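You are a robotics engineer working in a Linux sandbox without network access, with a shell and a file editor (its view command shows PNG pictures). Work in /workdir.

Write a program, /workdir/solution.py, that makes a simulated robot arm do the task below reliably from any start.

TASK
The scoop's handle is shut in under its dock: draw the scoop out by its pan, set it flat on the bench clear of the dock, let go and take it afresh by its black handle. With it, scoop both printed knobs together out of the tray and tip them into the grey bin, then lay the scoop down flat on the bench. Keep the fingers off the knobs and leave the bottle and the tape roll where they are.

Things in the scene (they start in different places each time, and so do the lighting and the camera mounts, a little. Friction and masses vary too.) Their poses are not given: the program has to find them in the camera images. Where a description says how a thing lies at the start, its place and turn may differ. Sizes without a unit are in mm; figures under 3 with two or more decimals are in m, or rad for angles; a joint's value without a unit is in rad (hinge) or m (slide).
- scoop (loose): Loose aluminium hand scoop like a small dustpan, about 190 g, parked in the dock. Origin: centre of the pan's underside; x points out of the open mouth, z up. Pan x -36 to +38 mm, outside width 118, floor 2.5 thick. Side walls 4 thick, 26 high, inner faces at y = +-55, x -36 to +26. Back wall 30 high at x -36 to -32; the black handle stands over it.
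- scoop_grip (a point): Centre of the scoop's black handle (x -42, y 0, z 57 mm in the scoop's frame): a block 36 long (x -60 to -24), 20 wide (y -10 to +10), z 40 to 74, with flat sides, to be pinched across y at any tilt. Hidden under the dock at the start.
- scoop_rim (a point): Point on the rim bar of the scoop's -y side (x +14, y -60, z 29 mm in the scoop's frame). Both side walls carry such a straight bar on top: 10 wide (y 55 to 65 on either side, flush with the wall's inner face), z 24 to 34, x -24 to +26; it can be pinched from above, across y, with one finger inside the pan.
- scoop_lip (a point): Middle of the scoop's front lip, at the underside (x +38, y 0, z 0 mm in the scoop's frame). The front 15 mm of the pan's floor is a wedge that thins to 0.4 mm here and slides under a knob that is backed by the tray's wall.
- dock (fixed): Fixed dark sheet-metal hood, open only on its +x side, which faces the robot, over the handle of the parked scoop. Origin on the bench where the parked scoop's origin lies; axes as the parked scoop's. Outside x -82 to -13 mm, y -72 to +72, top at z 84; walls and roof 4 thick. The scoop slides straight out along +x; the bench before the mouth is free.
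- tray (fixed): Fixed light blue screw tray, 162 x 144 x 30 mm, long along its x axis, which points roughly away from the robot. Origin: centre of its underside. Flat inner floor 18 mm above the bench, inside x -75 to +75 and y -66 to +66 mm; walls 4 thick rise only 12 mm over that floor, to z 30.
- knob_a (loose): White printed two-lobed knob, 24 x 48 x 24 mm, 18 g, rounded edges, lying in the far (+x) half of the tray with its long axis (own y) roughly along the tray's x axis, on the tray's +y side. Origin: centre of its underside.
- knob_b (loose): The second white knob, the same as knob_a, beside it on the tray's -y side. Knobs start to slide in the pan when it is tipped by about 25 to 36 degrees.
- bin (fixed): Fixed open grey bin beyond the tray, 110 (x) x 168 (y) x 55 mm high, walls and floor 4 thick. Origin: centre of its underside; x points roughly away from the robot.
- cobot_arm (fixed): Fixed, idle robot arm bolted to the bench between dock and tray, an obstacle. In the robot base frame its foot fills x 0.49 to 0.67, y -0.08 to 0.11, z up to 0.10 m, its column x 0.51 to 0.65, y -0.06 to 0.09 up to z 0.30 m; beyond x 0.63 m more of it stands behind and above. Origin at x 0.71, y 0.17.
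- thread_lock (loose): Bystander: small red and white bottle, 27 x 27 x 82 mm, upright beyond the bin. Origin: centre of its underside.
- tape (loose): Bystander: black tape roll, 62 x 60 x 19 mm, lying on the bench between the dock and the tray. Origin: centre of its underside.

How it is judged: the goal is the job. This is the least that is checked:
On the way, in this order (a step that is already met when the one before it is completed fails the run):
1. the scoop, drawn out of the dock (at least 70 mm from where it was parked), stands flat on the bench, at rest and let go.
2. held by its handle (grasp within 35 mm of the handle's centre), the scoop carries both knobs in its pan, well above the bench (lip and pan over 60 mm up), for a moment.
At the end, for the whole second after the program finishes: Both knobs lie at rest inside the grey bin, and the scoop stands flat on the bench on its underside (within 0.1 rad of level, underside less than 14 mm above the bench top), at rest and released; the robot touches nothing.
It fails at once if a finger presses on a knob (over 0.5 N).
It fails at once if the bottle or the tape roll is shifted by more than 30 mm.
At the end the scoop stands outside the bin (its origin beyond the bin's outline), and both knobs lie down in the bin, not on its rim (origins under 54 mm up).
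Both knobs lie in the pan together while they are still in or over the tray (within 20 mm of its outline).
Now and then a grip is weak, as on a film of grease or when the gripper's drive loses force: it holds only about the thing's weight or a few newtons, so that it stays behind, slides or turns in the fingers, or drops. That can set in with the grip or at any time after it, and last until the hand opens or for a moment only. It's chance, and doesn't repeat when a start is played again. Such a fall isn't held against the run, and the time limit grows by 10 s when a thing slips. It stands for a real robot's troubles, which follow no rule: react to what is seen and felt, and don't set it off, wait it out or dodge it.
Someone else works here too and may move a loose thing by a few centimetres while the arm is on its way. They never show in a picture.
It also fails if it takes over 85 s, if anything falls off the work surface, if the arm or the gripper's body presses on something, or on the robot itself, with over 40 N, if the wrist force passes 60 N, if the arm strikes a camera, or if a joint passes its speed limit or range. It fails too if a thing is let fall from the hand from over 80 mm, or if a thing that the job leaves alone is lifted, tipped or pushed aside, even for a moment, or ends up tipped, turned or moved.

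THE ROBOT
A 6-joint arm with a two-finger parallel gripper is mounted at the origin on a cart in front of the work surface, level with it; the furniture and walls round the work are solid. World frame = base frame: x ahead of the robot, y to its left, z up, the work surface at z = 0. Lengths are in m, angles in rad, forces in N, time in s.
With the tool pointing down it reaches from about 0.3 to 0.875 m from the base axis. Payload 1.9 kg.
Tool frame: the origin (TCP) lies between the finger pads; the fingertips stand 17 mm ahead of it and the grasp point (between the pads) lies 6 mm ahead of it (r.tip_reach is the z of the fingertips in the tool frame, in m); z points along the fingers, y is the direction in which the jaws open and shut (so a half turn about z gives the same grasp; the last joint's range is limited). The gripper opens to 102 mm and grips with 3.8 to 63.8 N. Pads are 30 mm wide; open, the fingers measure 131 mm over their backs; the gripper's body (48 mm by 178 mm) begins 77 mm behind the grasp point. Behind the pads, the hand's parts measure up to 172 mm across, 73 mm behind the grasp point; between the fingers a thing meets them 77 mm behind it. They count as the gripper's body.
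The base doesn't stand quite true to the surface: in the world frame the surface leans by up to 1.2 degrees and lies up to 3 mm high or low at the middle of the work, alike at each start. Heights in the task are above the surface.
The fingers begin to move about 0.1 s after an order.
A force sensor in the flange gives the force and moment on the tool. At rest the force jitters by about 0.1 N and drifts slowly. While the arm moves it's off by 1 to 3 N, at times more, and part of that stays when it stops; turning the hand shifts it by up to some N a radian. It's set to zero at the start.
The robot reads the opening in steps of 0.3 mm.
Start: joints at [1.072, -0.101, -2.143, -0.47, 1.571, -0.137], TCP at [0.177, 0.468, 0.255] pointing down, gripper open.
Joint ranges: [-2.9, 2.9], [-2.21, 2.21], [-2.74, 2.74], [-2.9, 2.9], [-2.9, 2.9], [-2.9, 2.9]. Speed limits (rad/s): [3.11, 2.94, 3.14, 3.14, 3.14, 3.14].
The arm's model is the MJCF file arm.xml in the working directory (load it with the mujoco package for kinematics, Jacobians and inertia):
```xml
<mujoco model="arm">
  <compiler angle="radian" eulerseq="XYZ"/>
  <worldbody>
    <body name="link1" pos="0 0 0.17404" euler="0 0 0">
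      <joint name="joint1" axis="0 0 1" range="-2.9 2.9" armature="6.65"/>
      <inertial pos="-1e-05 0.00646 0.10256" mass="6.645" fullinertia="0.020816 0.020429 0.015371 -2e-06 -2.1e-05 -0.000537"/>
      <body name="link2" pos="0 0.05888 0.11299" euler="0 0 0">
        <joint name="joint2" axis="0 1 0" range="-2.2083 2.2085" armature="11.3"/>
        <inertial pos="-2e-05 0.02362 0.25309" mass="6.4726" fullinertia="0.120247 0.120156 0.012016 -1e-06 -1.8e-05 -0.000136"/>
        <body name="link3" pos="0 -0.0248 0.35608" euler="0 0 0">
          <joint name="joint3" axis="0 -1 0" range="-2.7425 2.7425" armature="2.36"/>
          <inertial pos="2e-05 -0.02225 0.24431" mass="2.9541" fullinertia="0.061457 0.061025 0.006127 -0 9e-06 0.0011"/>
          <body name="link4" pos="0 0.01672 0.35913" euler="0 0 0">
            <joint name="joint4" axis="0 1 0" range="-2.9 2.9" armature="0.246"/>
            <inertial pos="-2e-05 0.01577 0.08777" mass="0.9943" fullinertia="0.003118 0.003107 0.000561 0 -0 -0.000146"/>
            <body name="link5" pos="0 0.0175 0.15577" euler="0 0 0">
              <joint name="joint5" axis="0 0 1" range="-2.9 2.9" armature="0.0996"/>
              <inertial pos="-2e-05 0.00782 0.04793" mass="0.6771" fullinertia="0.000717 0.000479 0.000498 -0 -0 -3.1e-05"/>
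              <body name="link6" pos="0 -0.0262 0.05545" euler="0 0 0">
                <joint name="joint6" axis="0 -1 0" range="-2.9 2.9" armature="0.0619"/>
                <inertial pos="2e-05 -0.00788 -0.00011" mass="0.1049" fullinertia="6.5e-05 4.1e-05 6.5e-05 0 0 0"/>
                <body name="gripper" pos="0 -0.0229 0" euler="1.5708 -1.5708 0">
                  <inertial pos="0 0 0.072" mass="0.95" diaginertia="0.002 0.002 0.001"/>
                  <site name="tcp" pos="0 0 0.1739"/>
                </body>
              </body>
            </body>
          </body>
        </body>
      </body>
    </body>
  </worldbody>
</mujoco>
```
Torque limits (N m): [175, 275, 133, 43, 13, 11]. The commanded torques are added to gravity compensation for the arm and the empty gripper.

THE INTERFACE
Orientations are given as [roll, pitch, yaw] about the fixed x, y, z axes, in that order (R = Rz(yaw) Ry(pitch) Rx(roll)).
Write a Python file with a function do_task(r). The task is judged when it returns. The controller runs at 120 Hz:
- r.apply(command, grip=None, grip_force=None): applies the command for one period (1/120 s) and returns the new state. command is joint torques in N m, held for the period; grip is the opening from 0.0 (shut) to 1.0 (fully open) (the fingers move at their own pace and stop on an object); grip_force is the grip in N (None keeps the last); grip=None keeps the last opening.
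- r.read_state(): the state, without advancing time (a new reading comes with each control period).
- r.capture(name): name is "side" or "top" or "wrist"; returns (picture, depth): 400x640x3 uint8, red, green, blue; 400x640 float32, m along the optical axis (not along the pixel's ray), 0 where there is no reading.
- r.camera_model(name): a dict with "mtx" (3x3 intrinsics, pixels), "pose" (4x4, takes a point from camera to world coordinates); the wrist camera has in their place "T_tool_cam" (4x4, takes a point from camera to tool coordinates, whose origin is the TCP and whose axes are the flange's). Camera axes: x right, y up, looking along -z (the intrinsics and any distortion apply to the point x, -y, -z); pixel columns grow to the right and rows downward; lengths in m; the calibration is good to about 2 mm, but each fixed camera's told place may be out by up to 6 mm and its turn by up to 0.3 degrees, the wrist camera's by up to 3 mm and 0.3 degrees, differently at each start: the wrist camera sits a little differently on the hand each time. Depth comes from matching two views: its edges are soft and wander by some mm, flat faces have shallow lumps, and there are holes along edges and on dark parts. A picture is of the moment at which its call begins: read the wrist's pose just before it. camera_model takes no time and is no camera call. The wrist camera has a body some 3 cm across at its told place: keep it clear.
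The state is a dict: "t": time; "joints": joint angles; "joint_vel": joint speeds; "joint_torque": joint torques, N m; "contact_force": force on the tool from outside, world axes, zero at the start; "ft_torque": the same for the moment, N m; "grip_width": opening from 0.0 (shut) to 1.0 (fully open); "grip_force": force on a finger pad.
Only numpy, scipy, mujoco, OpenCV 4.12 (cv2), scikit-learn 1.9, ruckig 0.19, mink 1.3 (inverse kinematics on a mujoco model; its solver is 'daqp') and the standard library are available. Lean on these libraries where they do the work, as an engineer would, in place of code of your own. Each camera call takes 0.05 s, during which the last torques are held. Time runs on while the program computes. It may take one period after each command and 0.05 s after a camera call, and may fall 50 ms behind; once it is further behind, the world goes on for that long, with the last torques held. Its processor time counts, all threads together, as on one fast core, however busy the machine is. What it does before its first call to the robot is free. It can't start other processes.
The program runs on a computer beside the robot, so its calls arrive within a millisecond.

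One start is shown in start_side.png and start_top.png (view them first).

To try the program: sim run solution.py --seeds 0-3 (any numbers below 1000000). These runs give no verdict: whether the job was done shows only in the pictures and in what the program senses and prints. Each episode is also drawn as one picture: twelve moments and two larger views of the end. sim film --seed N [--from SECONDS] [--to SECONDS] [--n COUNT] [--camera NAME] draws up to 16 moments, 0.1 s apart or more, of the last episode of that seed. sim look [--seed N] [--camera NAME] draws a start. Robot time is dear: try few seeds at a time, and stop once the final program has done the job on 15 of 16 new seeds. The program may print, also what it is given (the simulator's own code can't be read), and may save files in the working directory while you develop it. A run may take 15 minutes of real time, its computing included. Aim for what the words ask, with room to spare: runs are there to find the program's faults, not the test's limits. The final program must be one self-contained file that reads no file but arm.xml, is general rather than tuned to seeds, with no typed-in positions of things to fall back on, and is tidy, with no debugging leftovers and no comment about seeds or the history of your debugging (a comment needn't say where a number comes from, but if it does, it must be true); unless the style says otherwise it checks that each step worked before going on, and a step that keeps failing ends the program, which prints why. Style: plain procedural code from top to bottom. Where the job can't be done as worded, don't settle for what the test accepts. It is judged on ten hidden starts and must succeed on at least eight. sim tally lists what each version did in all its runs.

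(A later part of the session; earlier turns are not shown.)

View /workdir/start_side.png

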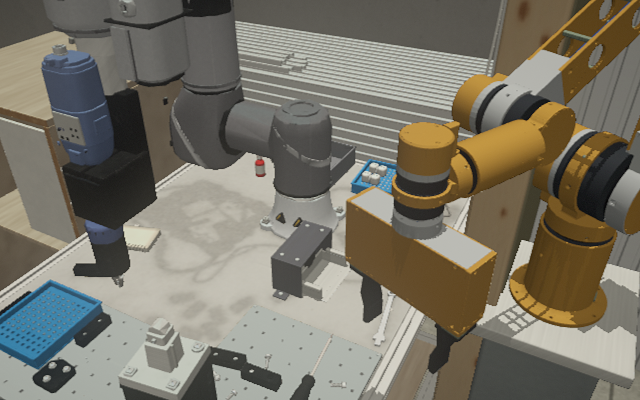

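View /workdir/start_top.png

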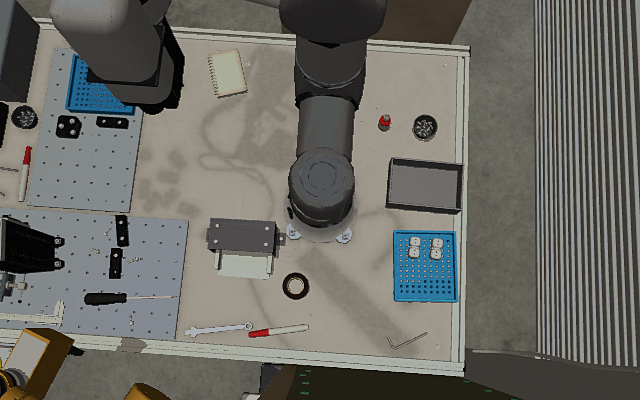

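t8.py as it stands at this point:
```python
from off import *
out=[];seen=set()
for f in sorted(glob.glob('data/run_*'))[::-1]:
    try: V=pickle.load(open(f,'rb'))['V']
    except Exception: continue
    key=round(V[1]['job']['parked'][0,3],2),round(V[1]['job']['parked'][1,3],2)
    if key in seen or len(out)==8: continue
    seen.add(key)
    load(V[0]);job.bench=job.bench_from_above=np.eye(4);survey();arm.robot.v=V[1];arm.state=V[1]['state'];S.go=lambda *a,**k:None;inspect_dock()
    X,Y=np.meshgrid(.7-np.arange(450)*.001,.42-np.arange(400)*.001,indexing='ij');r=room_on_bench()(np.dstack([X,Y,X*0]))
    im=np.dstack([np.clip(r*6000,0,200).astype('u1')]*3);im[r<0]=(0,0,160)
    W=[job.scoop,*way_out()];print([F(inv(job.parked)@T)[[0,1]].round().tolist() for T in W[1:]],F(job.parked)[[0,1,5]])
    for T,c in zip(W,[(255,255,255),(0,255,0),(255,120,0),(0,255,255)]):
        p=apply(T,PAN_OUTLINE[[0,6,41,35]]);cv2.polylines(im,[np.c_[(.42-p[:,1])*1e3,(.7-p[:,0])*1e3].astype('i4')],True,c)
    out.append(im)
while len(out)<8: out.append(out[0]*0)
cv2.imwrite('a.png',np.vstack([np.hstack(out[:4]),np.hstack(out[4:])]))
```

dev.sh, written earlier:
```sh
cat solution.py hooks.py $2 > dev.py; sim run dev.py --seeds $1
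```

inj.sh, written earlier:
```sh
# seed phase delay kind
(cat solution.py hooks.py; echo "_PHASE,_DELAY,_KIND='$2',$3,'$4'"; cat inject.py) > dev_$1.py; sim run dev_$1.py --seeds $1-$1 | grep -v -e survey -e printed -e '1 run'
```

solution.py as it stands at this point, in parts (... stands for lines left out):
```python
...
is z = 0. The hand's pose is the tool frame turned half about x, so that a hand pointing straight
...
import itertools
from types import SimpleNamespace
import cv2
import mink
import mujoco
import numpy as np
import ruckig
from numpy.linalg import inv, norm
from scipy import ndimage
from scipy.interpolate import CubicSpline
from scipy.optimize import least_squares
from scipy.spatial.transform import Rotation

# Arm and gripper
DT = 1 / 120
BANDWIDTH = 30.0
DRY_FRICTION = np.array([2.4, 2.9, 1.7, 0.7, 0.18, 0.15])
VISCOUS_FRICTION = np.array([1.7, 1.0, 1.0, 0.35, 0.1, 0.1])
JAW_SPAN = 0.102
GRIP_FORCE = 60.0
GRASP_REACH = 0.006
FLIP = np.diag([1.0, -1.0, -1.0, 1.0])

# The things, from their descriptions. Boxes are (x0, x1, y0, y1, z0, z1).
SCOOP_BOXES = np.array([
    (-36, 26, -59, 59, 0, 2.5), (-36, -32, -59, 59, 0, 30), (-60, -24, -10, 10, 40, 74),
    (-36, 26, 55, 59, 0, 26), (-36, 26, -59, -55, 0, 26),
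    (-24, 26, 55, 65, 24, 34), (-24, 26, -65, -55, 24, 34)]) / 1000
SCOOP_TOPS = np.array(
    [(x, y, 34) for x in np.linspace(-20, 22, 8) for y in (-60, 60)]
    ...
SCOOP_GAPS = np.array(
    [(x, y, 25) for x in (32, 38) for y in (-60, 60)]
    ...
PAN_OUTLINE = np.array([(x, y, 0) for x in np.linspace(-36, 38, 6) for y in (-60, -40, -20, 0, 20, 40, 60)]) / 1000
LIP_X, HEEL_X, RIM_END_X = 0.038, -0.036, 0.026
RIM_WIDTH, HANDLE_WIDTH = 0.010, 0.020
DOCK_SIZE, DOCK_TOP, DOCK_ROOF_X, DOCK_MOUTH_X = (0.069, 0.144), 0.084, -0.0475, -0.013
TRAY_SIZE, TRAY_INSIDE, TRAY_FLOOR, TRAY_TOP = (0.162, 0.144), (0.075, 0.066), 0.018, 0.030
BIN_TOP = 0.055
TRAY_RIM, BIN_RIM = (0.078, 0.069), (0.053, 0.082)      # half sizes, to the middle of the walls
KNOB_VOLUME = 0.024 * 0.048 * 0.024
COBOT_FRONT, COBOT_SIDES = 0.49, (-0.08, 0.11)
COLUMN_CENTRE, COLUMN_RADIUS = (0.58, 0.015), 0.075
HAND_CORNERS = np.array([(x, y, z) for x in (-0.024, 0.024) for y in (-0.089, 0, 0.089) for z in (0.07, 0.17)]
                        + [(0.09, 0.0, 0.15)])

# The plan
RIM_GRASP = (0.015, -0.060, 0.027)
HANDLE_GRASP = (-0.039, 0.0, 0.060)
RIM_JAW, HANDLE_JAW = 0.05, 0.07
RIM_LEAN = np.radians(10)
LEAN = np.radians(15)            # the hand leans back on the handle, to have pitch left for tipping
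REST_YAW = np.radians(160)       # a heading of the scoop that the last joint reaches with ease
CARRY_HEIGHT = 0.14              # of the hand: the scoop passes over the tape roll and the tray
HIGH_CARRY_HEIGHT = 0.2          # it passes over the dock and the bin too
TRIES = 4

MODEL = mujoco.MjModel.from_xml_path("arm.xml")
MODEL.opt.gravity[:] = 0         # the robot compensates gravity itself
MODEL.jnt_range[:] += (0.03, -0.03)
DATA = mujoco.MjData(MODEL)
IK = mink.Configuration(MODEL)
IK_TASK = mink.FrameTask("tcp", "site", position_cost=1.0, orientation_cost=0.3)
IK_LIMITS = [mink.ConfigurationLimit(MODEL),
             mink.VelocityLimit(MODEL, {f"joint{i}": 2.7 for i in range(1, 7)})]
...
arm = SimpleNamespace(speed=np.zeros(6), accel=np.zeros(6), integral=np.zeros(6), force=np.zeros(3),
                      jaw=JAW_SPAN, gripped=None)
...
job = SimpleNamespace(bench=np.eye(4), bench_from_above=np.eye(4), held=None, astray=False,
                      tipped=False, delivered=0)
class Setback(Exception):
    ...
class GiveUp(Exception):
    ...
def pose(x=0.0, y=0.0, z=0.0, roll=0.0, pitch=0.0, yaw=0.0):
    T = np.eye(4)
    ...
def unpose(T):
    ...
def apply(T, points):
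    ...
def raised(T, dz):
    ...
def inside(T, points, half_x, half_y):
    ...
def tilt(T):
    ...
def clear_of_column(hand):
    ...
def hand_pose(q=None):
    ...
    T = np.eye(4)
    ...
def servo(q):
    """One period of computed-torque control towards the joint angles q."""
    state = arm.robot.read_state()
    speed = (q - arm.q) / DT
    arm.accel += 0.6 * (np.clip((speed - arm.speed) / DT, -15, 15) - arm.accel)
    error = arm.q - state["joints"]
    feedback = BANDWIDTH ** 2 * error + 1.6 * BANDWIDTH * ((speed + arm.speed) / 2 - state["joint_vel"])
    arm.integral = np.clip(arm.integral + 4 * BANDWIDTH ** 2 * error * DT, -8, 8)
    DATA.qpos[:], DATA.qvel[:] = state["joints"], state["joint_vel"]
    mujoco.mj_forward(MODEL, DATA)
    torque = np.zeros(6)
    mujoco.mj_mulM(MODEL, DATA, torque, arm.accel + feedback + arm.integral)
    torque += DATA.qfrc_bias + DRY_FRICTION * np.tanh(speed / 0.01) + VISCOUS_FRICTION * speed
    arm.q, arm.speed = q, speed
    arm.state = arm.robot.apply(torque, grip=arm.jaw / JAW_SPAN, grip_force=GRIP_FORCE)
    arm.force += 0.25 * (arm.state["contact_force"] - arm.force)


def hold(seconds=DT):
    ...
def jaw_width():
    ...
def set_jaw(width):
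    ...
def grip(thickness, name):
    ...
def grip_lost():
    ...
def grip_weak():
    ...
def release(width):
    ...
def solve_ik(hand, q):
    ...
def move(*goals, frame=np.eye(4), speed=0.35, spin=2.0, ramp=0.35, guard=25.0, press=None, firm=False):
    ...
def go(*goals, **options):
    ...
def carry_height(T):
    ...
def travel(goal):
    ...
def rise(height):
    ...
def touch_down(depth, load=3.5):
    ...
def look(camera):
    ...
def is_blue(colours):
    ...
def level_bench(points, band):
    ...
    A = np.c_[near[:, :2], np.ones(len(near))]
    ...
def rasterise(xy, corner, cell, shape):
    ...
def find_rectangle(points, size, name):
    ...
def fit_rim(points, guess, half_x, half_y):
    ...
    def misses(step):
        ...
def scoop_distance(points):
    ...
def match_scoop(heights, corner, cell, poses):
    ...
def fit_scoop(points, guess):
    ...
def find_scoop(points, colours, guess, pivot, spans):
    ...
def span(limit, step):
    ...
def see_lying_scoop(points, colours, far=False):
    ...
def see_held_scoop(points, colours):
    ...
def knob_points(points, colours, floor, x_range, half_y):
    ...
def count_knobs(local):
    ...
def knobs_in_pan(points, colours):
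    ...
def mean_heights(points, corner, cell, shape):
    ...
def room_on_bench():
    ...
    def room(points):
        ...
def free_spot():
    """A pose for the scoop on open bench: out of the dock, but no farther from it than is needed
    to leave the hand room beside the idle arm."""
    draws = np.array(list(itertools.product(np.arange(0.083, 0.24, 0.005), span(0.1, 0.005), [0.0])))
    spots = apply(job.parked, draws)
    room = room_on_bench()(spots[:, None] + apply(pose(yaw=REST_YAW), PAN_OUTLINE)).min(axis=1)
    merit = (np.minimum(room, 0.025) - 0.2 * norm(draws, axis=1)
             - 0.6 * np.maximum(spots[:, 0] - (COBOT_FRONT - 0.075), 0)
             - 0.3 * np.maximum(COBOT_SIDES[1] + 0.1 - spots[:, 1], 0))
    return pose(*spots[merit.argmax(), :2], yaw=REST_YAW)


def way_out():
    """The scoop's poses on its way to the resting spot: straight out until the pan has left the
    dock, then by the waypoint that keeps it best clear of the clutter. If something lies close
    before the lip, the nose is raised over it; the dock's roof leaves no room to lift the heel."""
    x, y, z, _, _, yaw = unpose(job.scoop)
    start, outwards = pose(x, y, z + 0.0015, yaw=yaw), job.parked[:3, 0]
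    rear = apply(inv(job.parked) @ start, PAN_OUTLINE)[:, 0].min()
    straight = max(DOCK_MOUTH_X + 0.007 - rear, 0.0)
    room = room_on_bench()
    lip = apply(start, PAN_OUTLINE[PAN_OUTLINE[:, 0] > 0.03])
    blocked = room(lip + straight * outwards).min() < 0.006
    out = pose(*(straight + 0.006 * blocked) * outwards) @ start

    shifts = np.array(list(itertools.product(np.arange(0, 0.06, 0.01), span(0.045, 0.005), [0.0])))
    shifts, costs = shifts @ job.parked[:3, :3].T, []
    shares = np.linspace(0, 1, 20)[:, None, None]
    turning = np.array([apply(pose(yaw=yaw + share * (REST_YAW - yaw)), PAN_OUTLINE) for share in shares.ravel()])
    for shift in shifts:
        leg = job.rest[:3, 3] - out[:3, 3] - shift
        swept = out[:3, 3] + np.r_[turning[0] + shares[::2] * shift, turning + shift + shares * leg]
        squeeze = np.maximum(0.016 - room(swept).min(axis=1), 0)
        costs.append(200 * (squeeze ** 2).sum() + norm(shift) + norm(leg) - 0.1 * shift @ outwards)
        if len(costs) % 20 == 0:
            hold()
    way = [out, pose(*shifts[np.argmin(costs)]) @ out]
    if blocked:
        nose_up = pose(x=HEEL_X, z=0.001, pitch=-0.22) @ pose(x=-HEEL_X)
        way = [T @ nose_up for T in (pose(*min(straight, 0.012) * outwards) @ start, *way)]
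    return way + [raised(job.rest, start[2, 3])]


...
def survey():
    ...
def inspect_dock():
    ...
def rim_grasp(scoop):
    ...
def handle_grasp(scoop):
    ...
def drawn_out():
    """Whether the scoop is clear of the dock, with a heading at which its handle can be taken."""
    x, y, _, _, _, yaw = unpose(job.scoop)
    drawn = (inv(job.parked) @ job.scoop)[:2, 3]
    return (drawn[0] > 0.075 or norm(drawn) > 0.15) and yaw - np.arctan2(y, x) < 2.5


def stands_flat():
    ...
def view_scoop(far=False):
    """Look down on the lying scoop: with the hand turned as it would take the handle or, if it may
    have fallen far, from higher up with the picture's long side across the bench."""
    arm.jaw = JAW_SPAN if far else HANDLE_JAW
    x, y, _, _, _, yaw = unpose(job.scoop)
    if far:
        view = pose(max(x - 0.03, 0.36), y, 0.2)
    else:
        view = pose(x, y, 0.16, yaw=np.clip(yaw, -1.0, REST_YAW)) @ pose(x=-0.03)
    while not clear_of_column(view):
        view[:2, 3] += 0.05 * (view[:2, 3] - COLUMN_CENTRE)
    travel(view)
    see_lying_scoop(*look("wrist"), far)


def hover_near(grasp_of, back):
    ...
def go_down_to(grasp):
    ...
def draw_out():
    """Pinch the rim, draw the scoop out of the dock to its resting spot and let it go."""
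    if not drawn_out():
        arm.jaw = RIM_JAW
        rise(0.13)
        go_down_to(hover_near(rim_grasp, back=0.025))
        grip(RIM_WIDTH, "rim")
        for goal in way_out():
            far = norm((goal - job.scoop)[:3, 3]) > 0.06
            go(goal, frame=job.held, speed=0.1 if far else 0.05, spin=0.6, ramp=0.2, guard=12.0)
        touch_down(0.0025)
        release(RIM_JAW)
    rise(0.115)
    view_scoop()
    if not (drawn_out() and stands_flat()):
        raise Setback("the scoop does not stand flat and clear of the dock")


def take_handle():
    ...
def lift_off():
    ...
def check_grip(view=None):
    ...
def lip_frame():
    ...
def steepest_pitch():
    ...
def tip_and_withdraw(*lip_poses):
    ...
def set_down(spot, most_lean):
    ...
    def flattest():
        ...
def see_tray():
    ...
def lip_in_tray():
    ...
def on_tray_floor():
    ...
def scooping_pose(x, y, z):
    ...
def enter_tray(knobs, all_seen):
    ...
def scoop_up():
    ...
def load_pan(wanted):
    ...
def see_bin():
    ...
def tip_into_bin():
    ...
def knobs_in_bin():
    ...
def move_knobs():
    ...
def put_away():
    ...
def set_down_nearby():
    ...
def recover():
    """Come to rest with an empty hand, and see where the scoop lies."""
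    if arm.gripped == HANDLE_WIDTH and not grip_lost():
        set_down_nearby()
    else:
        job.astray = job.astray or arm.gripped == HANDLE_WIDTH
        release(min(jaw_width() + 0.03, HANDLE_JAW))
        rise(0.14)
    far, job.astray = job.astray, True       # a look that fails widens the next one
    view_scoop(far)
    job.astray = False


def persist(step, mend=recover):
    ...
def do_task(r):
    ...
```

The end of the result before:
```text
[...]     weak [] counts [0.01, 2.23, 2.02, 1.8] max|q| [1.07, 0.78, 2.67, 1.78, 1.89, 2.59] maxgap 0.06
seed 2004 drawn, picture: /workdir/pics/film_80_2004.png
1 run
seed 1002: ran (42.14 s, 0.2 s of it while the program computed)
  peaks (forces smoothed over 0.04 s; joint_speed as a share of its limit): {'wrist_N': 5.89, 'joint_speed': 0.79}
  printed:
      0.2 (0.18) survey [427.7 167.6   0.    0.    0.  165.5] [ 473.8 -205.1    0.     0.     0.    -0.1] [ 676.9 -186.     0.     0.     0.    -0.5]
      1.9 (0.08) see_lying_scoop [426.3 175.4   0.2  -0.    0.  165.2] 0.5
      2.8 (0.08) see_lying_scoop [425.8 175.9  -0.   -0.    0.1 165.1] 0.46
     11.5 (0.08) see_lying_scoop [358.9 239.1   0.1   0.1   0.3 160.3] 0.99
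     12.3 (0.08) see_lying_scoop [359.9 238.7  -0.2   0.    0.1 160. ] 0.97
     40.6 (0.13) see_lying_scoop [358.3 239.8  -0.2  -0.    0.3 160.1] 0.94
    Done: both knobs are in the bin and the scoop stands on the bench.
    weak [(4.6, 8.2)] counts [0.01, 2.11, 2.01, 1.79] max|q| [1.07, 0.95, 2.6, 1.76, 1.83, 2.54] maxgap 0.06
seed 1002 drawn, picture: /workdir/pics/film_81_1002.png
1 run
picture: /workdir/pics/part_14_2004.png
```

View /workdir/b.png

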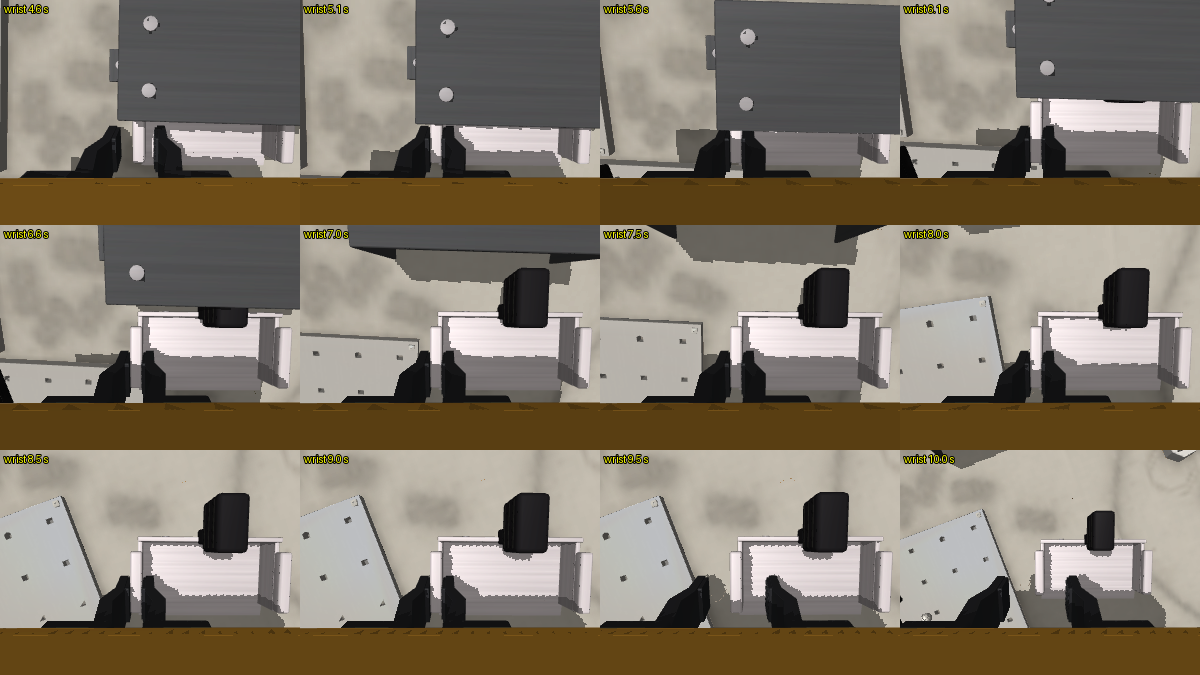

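```bash
cd /workdir; sed -i 's/^RIM_GRASP = (0.015, -0.060, 0.027)/RIM_GRASP = (0.015, -0.060, 0.029)/' solution.py; sim run solution.py --seeds 3000-3007 | grep -v -e drawn -e printed:
```

```text
seed 3000: ran (52.06 s)
  peaks (forces smoothed over 0.04 s; joint_speed as a share of its limit): {'wrist_N': 14.26, 'joint_speed': 0.75}
    draw_out: the hand met something on its way
    Done: both knobs are in the bin and the scoop stands on the bench.
seed 3001: ran (41.62 s, 0.05 s of it while the program computed)
  peaks (forces smoothed over 0.04 s; joint_speed as a share of its limit): {'wrist_N': 3.55, 'joint_speed': 0.71}
    Done: both knobs are in the bin and the scoop stands on the bench.
seed 3002: ran (41.72 s)
  peaks (forces smoothed over 0.04 s; joint_speed as a share of its limit): {'wrist_N': 5.85, 'joint_speed': 0.72}
    Done: both knobs are in the bin and the scoop stands on the bench.
seed 3003: ran (42.15 s)
  peaks (forces smoothed over 0.04 s; joint_speed as a share of its limit): {'wrist_N': 5.7, 'joint_speed': 0.79}
    Done: both knobs are in the bin and the scoop stands on the bench.
seed 3004: ran (41.69 s, 0.05 s of it while the program computed)
  peaks (forces smoothed over 0.04 s; joint_speed as a share of its limit): {'wrist_N': 3.96, 'joint_speed': 0.74}
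    Done: both knobs are in the bin and the scoop stands on the bench.
seed 3005: ran (42.43 s)
  peaks (forces smoothed over 0.04 s; joint_speed as a share of its limit): {'wrist_N': 4.95, 'joint_speed': 0.76}
    Done: both knobs are in the bin and the scoop stands on the bench.
seed 3006: stopped at 7.66 s: the force at the wrist passed 60 N (7.66 s)
  peaks (forces smoothed over 0.04 s; joint_speed as a share of its limit): {'wrist_N': 63.21, 'joint_speed': 0.49}
seed 3007: ran (42.08 s)
  peaks (forces smoothed over 0.04 s; joint_speed as a share of its limit): {'wrist_N': 5.82, 'joint_speed': 0.81}
    Done: both knobs are in the bin and the scoop stands on the bench.
8 run
```

```bash
cd /workdir; sim film --seed 3006 --from 4.2 --to 7.66 --n 12 --camera wrist; sim film --seed 3000 --from 4.2 --to 11 --n 12 --camera wrist;python3 -c "
import cv2,numpy as np,glob,os
f=sorted(glob.glob('pics/part_*_300*.png'),key=os.path.getmtime)[-2:];cv2.imwrite('a.png',np.vstack([cv2.imread(f[0]),cv2.imread(glob.glob('pics/film_*_3006.png')[0])[675:],cv2.imread(f[1])]))"
```

View /workdir/a.png

```text
picture: /workdir/pics/part_15_3006.png
picture: /workdir/pics/part_16_3000.png
```

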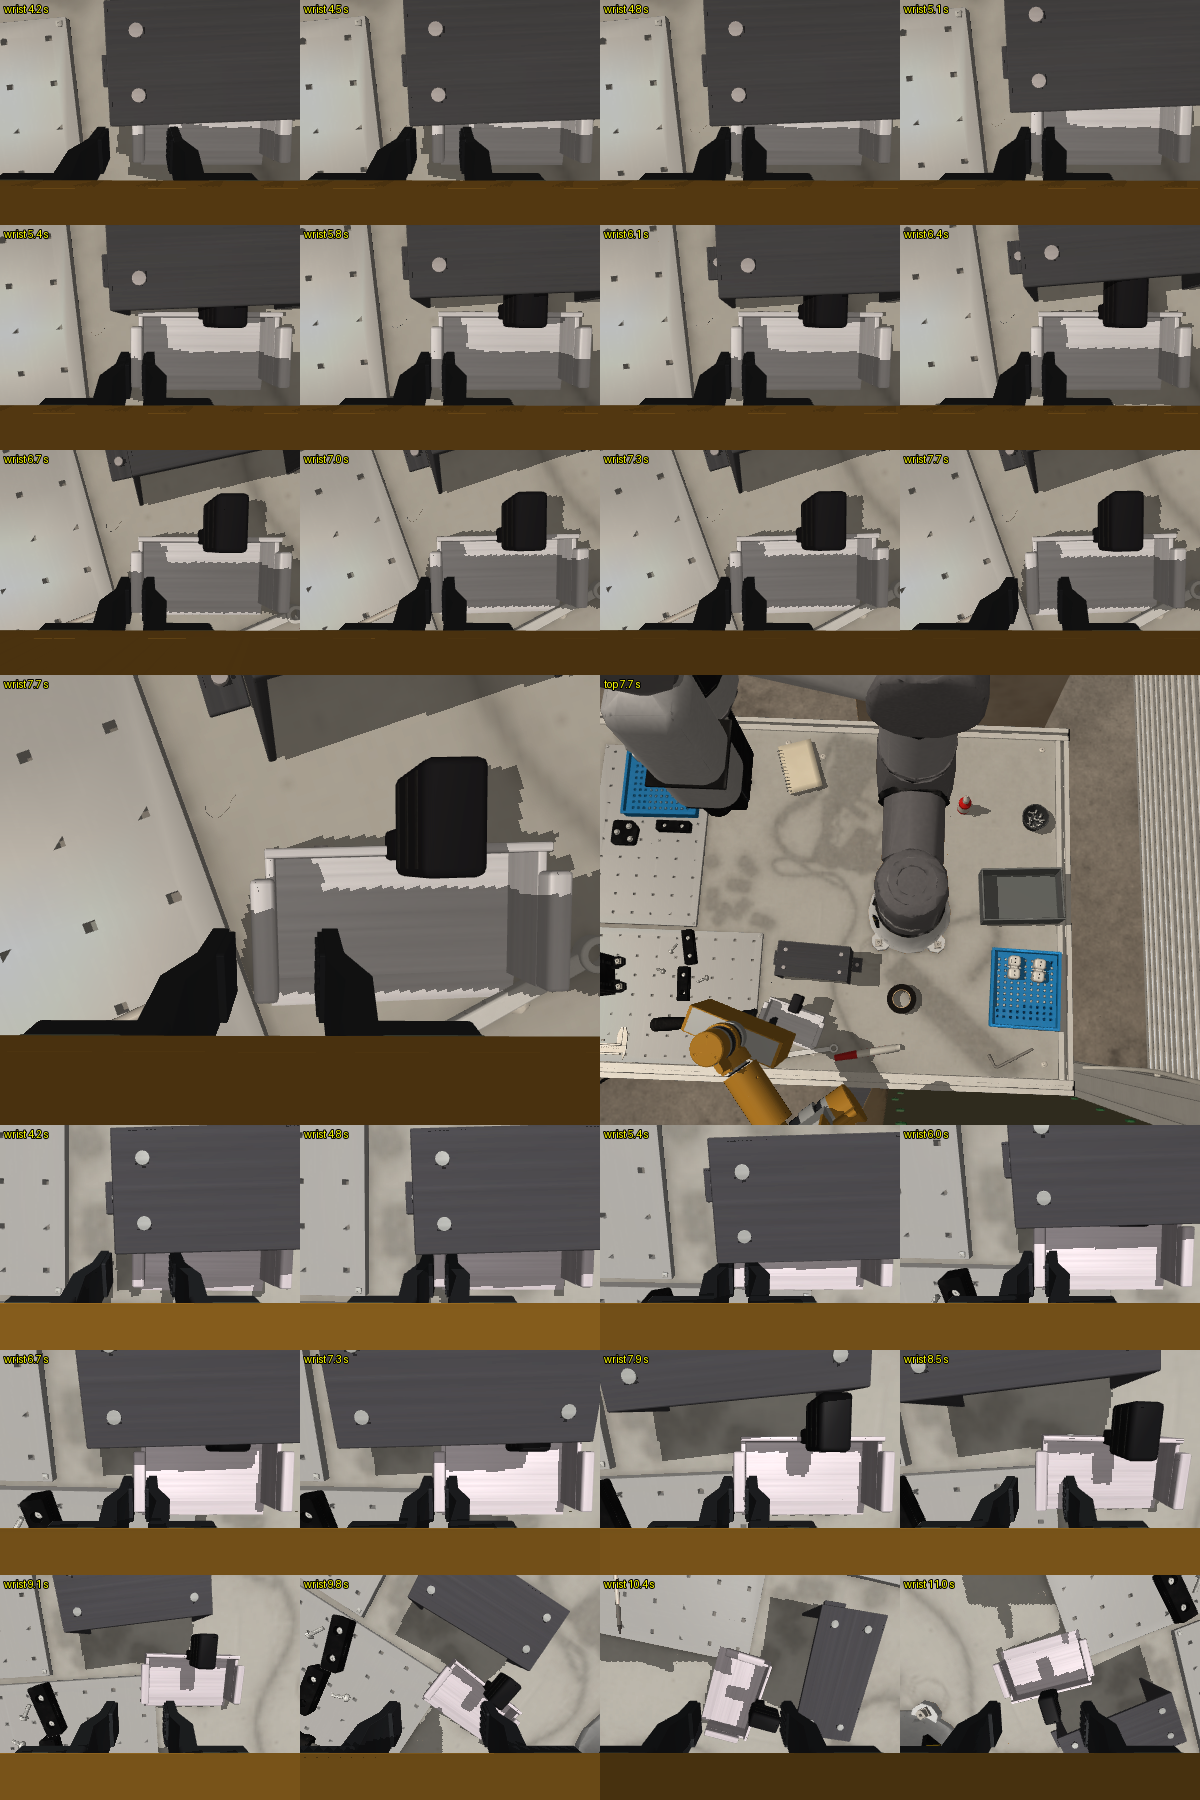

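```bash
cd /workdir; cat ed.py - > e1.py <<'E'
rep('GRIP_FORCE = 60.0\n','GRIP_FORCE, OPENING_FORCE = 60.0, 12.0\n')
rep('''    arm.state = arm.robot.apply(torque, grip=arm.jaw / JAW_SPAN, grip_force=GRIP_FORCE)''','''    arm.state = arm.robot.apply(torque, grip=arm.jaw / JAW_SPAN, grip_force=OPENING_FORCE if arm.jaw else GRIP_FORCE)''')
rep('RIM_JAW, HANDLE_JAW = 0.05, 0.07','RIM_JAW, HANDLE_JAW = 0.042, 0.07')
rep('        release(RIM_JAW)','        release(RIM_WIDTH + 0.012)')
rep('release(min(jaw_width() + 0.03, HANDLE_JAW))','release(min(jaw_width() + 0.015, HANDLE_JAW))')
rep('''REST_YAW = np.radians(160)       # a heading of the scoop that the last joint reaches with ease
''','''REST_YAWS = np.radians([160, 166, 172])
MOST_TURN = 2.5                  # of the scoop from its bearing, for the last joint to reach the handle
''')
rep('np.clip(yaw, -1.0, REST_YAW)','np.clip(yaw, -1.0, REST_YAWS[0])')
cut('    draws = np.array(list(itertools.product(np.arange(0.083','def way_out','''    draws = np.array(list(itertools.product(np.arange(0.073, 0.25, 0.005), span(0.12, 0.005), [0.0])))
    draws = draws[norm(draws, axis=1) > 0.082]
    spots, room = apply(job.parked, draws), room_on_bench()
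    handy = (-0.2 * norm(draws, axis=1) - 0.6 * np.maximum(spots[:, 0] - (COBOT_FRONT - 0.075), 0)
             - 0.3 * np.maximum(COBOT_SIDES[1] + 0.1 - spots[:, 1], 0))
    merit = []
    for yaw in REST_YAWS:
        clearance = room(spots[:, None] + apply(pose(yaw=yaw), PAN_OUTLINE)).min(axis=1)
        out_of_reach = yaw - np.arctan2(spots[:, 1], spots[:, 0]) > MOST_TURN - 0.07
        merit.append(handy + np.minimum(clearance, 0.025) + np.minimum(clearance, 0.01) - 0.01 * yaw - out_of_reach)
        hold()
    yaw, spot = np.unravel_index(np.argmax(merit), np.shape(merit))
    return pose(*spots[spot, :2], yaw=REST_YAWS[yaw])


''')
rep('''    turning = np.array([apply(pose(yaw=yaw + share * (REST_YAW - yaw)), PAN_OUTLINE) for share in shares.ravel()])''','''    turning = np.array([apply(pose(yaw=angle), PAN_OUTLINE) for angle in np.linspace(yaw, unpose(job.rest)[5], 20)])''')
rep('span(0.045, 0.005), [0.0])))','span(0.05, 0.005), [0.0])))')
rep('''    way = [out, pose(*shifts[np.argmin(costs)]) @ out]
''','''    way = [out, pose(*shifts[np.argmin(costs)]) @ out, raised(job.rest, start[2, 3])]
''')
rep('''@ start, *way)]
    return way + [raised(job.rest, start[2, 3])]''','''@ start, *way)] + way[-1:]
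    return way''')
rep('''    return (drawn[0] > 0.075 or norm(drawn) > 0.15) and yaw - np.arctan2(y, x) < 2.5''','''    clear = (drawn[0] > 0.064 and norm(drawn) > 0.074) or norm(drawn) > 0.15
    return clear and yaw - np.arctan2(y, x) < MOST_TURN''')
open('solution.py','w').write(s)
E
python3 e1.py; bash dev.sh 3006-3006; bash dev.sh 3000-3000; python3 t8.py
```

View /workdir/a.png

```text
seed 3006: ran (53.18 s, 0.2 s of it while the program computed)
  peaks (forces smoothed over 0.04 s; joint_speed as a share of its limit): {'wrist_N': 28.29, 'joint_speed': 0.73}
  printed:
      0.2 (0.18) survey [416.4 205.1   0.    0.    0.  176.3] [ 429.7 -229.3    0.     0.     0.    -2.3] [ 622.  -216.4    0.     0.     0.     3. ]
      1.8 (0.08) see_lying_scoop [416.3 205.7   0.1   0.1   0.3 174.6] 0.58
      3.0 (0.08) see_lying_scoop [415.9 206.    0.4   0.    0.2 175.1] 0.5
     10.7 (0.08) see_lying_scoop [367.1 247.4   0.2  -0.3   0.4 170.7] 0.94
    draw_out: the scoop does not stand flat and clear of the dock
     11.6 (0.08) see_lying_scoop [367.1 247.6   0.2  -0.2   0.1 170.3] 0.97
     13.8 (0.08) see_lying_scoop [367.8 250.2   0.4  -0.   -0.3 170.5] 0.89
     18.8 guard stop None [340.1 315.7  43.2   0.3  -9.9  -8. ]
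    draw_out: the hand met something on its way
     22.2 (0.08) see_lying_scoop [347.3 251.1   0.1  -0.2   0.2 171.8] 0.99
     22.6 (0.08) see_lying_scoop [347.3 251.2   0.2  -0.3   0.2 172.3] 0.97
     23.5 (0.08) see_lying_scoop [347.7 251.    0.2  -0.2   0.5 171.6] 0.97
     51.7 (0.08) see_lying_scoop [347.9 253.2   0.2  -0.3   0.2 171.8] 0.91
    Done: both knobs are in the bin and the scoop stands on the bench.
    weak [(4.8, 6.0), (7.5, 7.9), (18.3, 18.7), (50.3, 50.4)] counts [0.0, 2.07, 2.07, 1.85] max|q| [1.07, 0.81, 2.66, 1.77, 1.86, 2.68] maxgap 0.06
seed 3006 drawn, picture: /workdir/pics/film_90_3006.png
1 run
seed 3000: ran (52.98 s, 0.05 s of it while the program computed)
  peaks (forces smoothed over 0.04 s; joint_speed as a share of its limit): {'wrist_N': 16.87, 'joint_speed': 0.75}
  printed:
      0.2 (0.18) survey [574.5 339.    0.    0.    0.  181. ] [ 462.1 -220.8    0.     0.     0.     4.2] [ 649.4 -218.5    0.     0.     0.     2.3]
      1.9 (0.08) see_lying_scoop [579.4 333.4   0.2  -0.   -0.2 181.3] 0.55
      2.9 (0.08) see_lying_scoop [579.9 333.3   0.4  -0.1   0.3 180.7] 0.49
      8.0 guard stop 12.0 [ 55.9 494.5  19.4  -1.1 -12.8 173.5]
    draw_out: the hand met something on its way
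     11.3 (0.08) see_lying_scoop [524.4 278.5  10.6  -0.3 -16.7 178.5] 0.88
     13.4 (0.08) see_lying_scoop [525.8 276.5  10.3  -0.1 -16.6 178.7] 0.79
     23.4 (0.08) see_lying_scoop [413.8 221.4  -0.2  -0.3  -0.1 159.8] 0.98
     24.2 (0.08) see_lying_scoop [413.3 221.5   0.1  -0.3  -0.2 159.5] 0.97
     51.5 (0.08) see_lying_scoop [413.8 220.3   0.1  -0.2  -0.1 160.4] 0.9
    Done: both knobs are in the bin and the scoop stands on the bench.
    weak [(8.0, 8.1), (20.1, 20.2), (50.1, 50.2)] counts [0.05, 2.08, 2.05, 1.87] max|q| [1.07, 0.91, 2.67, 1.7, 1.88, 2.6] maxgap 0.06
seed 3000 drawn, picture: /workdir/pics/film_91_3000.png
1 run
[[11.0, -0.0], [35.0, -0.0], [35.0, 50.0], [167.0, 110.0], [168.0, 110.0]] [579.4 333.4 181.3]
[[30.0, 0.0], [30.0, 0.0], [73.0, -40.0]] [416.3 205.7 174.6]
[[30.0, -0.0], [70.0, -35.0], [73.0, -40.0]] [426.3 175.4 165.2]
[[11.0, 0.0], [35.0, 0.0], [65.0, 50.0], [177.0, 40.0], [178.0, 40.0]] [587.8 278.4 183.8]
[[30.0, -0.0], [80.0, -5.0], [178.0, -10.0]] [593.7 219.3 181.6]
[[30.0, -0.0], [80.0, -5.0], [188.0, -15.0]] [601.7 218.3 186.5]
[[30.0, -0.0], [80.0, 5.0], [133.0, 15.0]] [549.1 232.9 178.5]
[[30.0, -0.0], [80.0, -0.0], [238.0, 10.0]] [649.5 182.6 168.5]
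```

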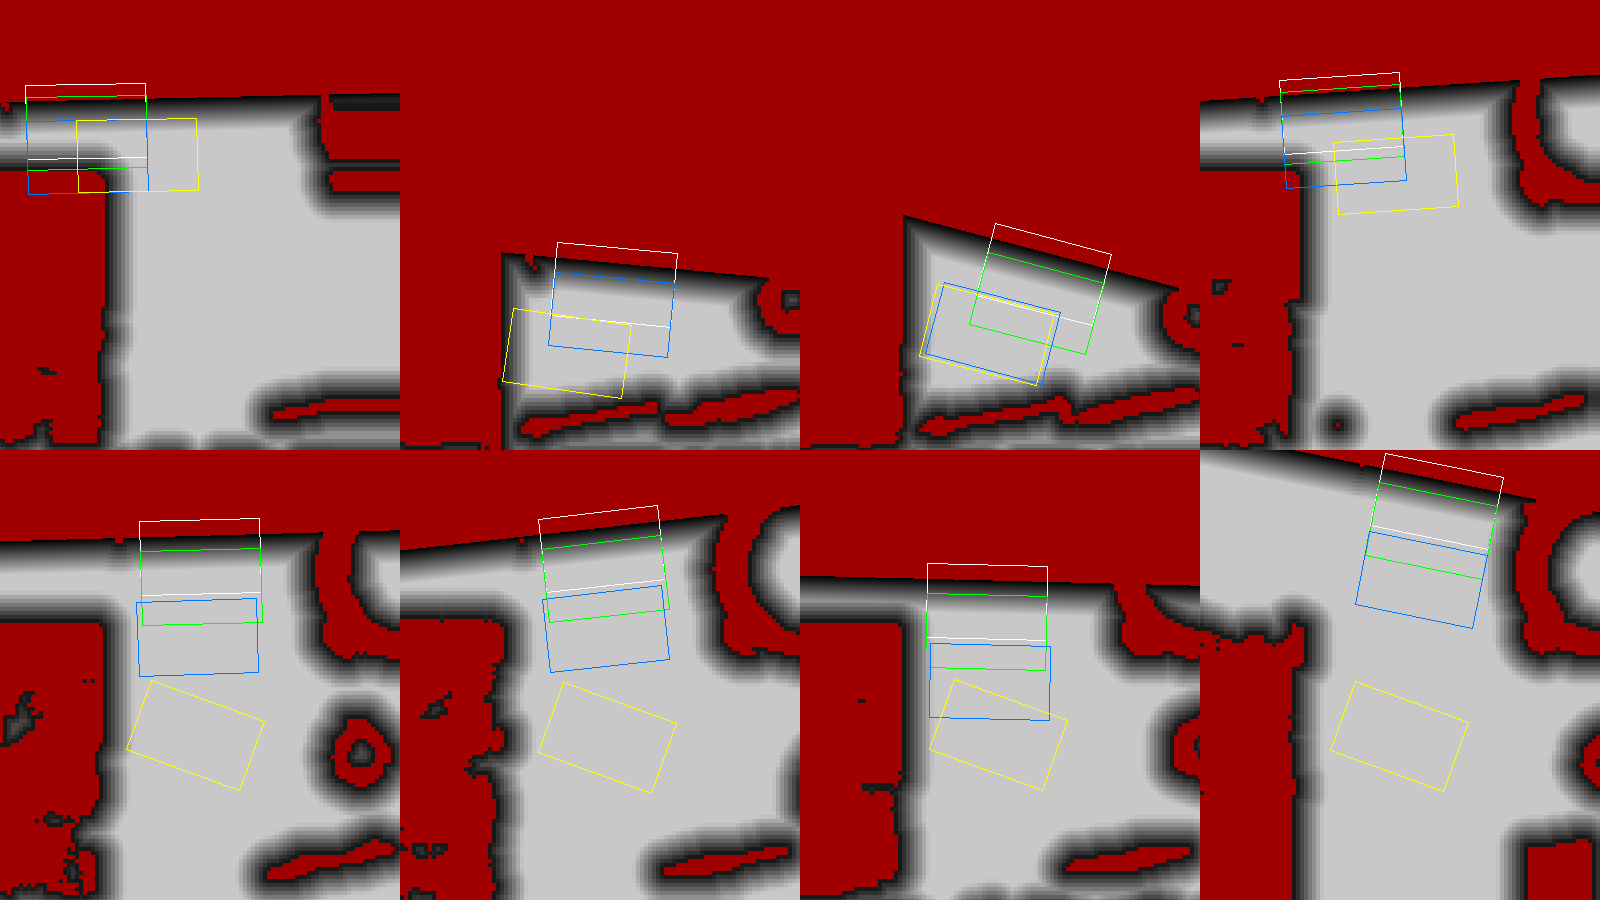

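```bash
cd /workdir; sed -i 's/^GRIP_FORCE, OPENING_FORCE = 60.0, 12.0/GRIP_FORCE, OPENING_FORCE = 60.0, 6.0/' solution.py; md5sum solution.py; sim run solution.py --seeds 4000-4007 | grep -v -e drawn -e printed:
```

```text
a182b02121fa43feef649b71d6460670  solution.py
seed 4000: ran (47.61 s, 0.06 s of it while the program computed)
  peaks (forces smoothed over 0.04 s; joint_speed as a share of its limit): {'wrist_N': 3.14, 'joint_speed': 0.77}
    move_knobs: the scoop shifted in the fingers
    Done: both knobs are in the bin and the scoop stands on the bench.
seed 4001: ran (41.41 s, 0.06 s of it while the program computed)
  peaks (forces smoothed over 0.04 s; joint_speed as a share of its limit): {'wrist_N': 4.72, 'joint_speed': 0.77}
    Done: both knobs are in the bin and the scoop stands on the bench.
seed 4002: ran (41.73 s, 0.05 s of it while the program computed)
  peaks (forces smoothed over 0.04 s; joint_speed as a share of its limit): {'wrist_N': 5.71, 'joint_speed': 0.71}
    Done: both knobs are in the bin and the scoop stands on the bench.
seed 4003: ran (42.08 s)
  peaks (forces smoothed over 0.04 s; joint_speed as a share of its limit): {'wrist_N': 5.49, 'joint_speed': 0.79}
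    Done: both knobs are in the bin and the scoop stands on the bench.
seed 4004: ran (41.57 s, 0.05 s of it while the program computed)
  peaks (forces smoothed over 0.04 s; joint_speed as a share of its limit): {'wrist_N': 3.77, 'joint_speed': 0.74}
    Done: both knobs are in the bin and the scoop stands on the bench.
seed 4005: ran (41.58 s)
  peaks (forces smoothed over 0.04 s; joint_speed as a share of its limit): {'wrist_N': 3.69, 'joint_speed': 0.72}
    Done: both knobs are in the bin and the scoop stands on the bench.
seed 4006: ran (41.88 s)
  peaks (forces smoothed over 0.04 s; joint_speed as a share of its limit): {'wrist_N': 4.46, 'joint_speed': 0.82}
    Done: both knobs are in the bin and the scoop stands on the bench.
seed 4007: ran (41.53 s)
  peaks (forces smoothed over 0.04 s; joint_speed as a share of its limit): {'wrist_N': 3.97, 'joint_speed': 0.77}
    Done: both knobs are in the bin and the scoop stands on the bench.
8 run
```

```bash
cd /workdir; sim run solution.py --seeds 4008-4015 | grep -v -e drawn -e printed:; python3 - <<'E'
import cv2,numpy as np,glob
I=[]
for s in range(4000,4016):
    f=cv2.imread(glob.glob(f'pics/film_*_{s}.png')[0]);im=np.hstack([cv2.resize(f[675:1060,100:500],(208,200),interpolation=3),cv2.resize(f[770:1090,780:1100],(280,280),interpolation=3)[:200+80][:280]][0:0] or [cv2.resize(f[675:1075,150:450],(210,280),interpolation=3),cv2.resize(f[770:1090,780:1100],(280,280),interpolation=3)])
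    cv2.putText(im,str(s),(4,16),0,.6,(0,0,255),2);I.append(im)
cv2.imwrite('a.png',np.vstack([np.hstack(I[i:i+4]) for i in range(0,16,4)]))
E
```

View /workdir/a.png

```text
seed 4008: ran (41.44 s)
  peaks (forces smoothed over 0.04 s; joint_speed as a share of its limit): {'wrist_N': 6.94, 'joint_speed': 0.73}
    Done: both knobs are in the bin and the scoop stands on the bench.
seed 4009: ran (41.22 s, 0.05 s of it while the program computed)
  peaks (forces smoothed over 0.04 s; joint_speed as a share of its limit): {'wrist_N': 5.27, 'joint_speed': 0.74}
    Done: both knobs are in the bin and the scoop stands on the bench.
seed 4010: ran (42.76 s)
  peaks (forces smoothed over 0.04 s; joint_speed as a share of its limit): {'wrist_N': 5.47, 'joint_speed': 0.71}
    Done: both knobs are in the bin and the scoop stands on the bench.
seed 4011: ran (41.83 s, 0.07 s of it while the program computed)
  peaks (forces smoothed over 0.04 s; joint_speed as a share of its limit): {'wrist_N': 4.34, 'joint_speed': 0.77}
    Done: both knobs are in the bin and the scoop stands on the bench.
seed 4012: ran (41.49 s)
  peaks (forces smoothed over 0.04 s; joint_speed as a share of its limit): {'wrist_N': 12.87, 'joint_speed': 0.73}
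    Done: both knobs are in the bin and the scoop stands on the bench.
seed 4013: ran (42.13 s)
  peaks (forces smoothed over 0.04 s; joint_speed as a share of its limit): {'wrist_N': 4.07, 'joint_speed': 0.79}
    Done: both knobs are in the bin and the scoop stands on the bench.
seed 4014: ran (41.88 s)
  peaks (forces smoothed over 0.04 s; joint_speed as a share of its limit): {'wrist_N': 4.83, 'joint_speed': 0.74}
    Done: both knobs are in the bin and the scoop stands on the bench.
seed 4015: ran (41.98 s)
  peaks (forces smoothed over 0.04 s; joint_speed as a share of its limit): {'wrist_N': 3.63, 'joint_speed': 0.74}
    Done: both knobs are in the bin and the scoop stands on the bench.
8 run
```

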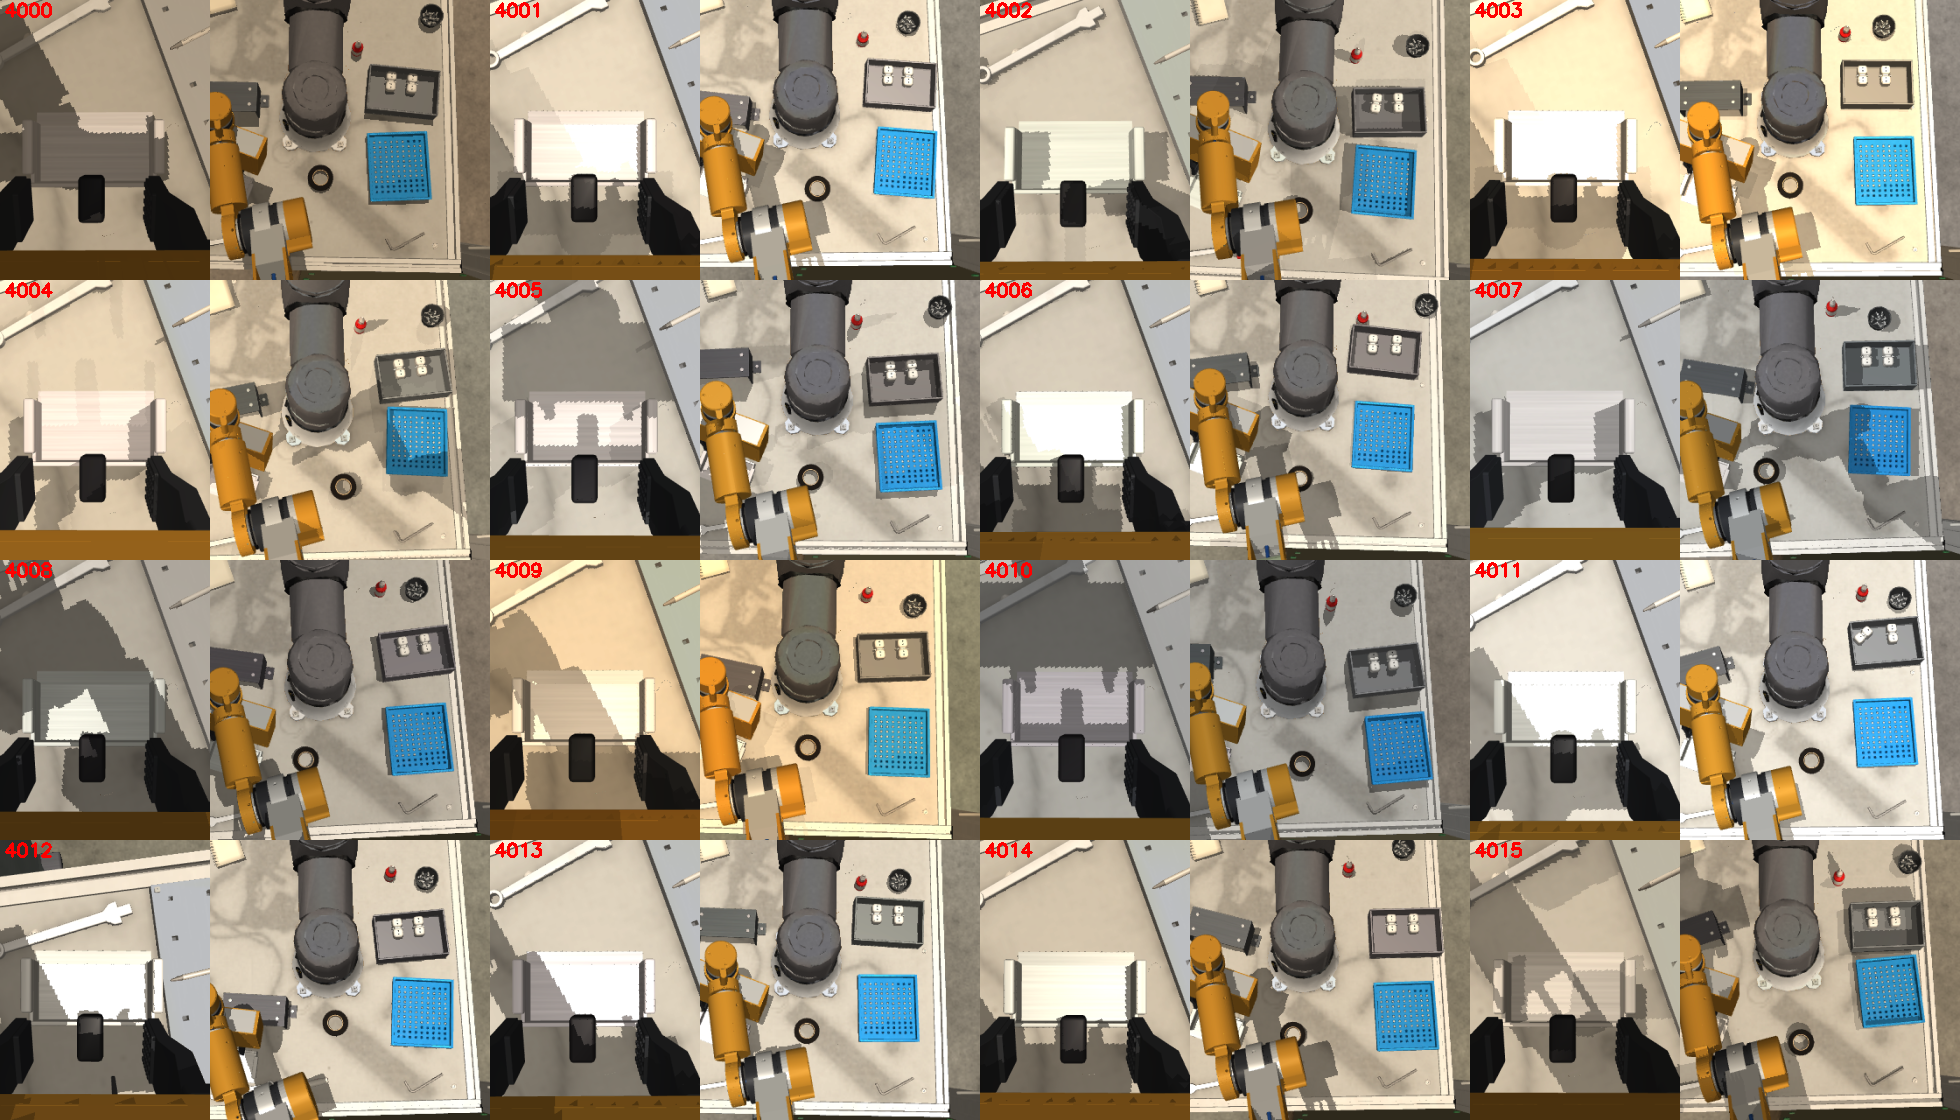

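```bash
cd /workdir; md5sum solution.py; sim tally solution.py | tail -12; grep -n -i -e seed -e debug -e pickle -e 'open(' solution.py; rm -rf data __pycache__ dev*.py dev.sh inj.sh inject.py hooks.py e1.py ed.py t?.py v*.py k.py off.py pl.py plot.py probe.py snap.py fin.py a.png b.png; ls
```

```text
a182b02121fa43feef649b71d6460670  solution.py
version 30, dev_19.py: 1 runs, on seeds 19; peak wrist force 27 N, highest fall 9 mm, largest shift of a thing to be left alone 0 mm
version 31, dev_19.py: 1 runs, on seeds 19; peak wrist force 6 N, highest fall 2 mm, largest shift of a thing to be left alone 0 mm
version 32, dev_21.py: 1 runs, on seeds 21; peak wrist force 4 N, highest fall 1 mm, largest shift of a thing to be left alone 0 mm
version 33, dev_23.py: 1 runs, on seeds 23; peak wrist force 3 N, highest fall 1 mm, largest shift of a thing to be left alone 0 mm
version 34, solution.py: 8 runs, on seeds 1000-1007; peak wrist force 45 N, highest fall 39 mm, largest shift of a thing to be left alone 19 mm
version 35, dev.py: 1 runs, on seeds 1002; peak wrist force 7 N, highest fall 0 mm, largest shift of a thing to be left alone 0 mm
version 36, solution.py: 8 runs, on seeds 2000-2007; peak wrist force 24 N, highest fall 1 mm, largest shift of a thing to be left alone 0 mm
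version 37, dev.py: 1 runs, on seeds 2004; peak wrist force 23 N, highest fall 0 mm, largest shift of a thing to be left alone 0 mm
version 38, dev.py: 2 runs, on seeds 1002,2004; peak wrist force 9 N, highest fall 2 mm, largest shift of a thing to be left alone 0 mm
version 39, solution.py: 8 runs, on seeds 3000-3007; peak wrist force 63 N, highest fall 1 mm, largest shift of a thing to be left alone 0 mm
version 40, dev.py: 2 runs, on seeds 3000,3006; peak wrist force 28 N, highest fall 2 mm, largest shift of a thing to be left alone 0 mm
version 41, solution.py as it stands: 16 runs, on seeds 4000-4015; peak wrist force 13 N, highest fall 2 mm, largest shift of a thing to be left alone 0 mm
arm.xml
pics
solution.py
start_side.png
start_top.png
```

```bash
cd /workdir; sim tally | awk '!/alone 0 mm/'
```

```text
versions 1-29: 57 runs
version 34, solution.py: 8 runs, on seeds 1000-1007; peak wrist force 45 N, highest fall 39 mm, largest shift of a thing to be left alone 19 mm
```

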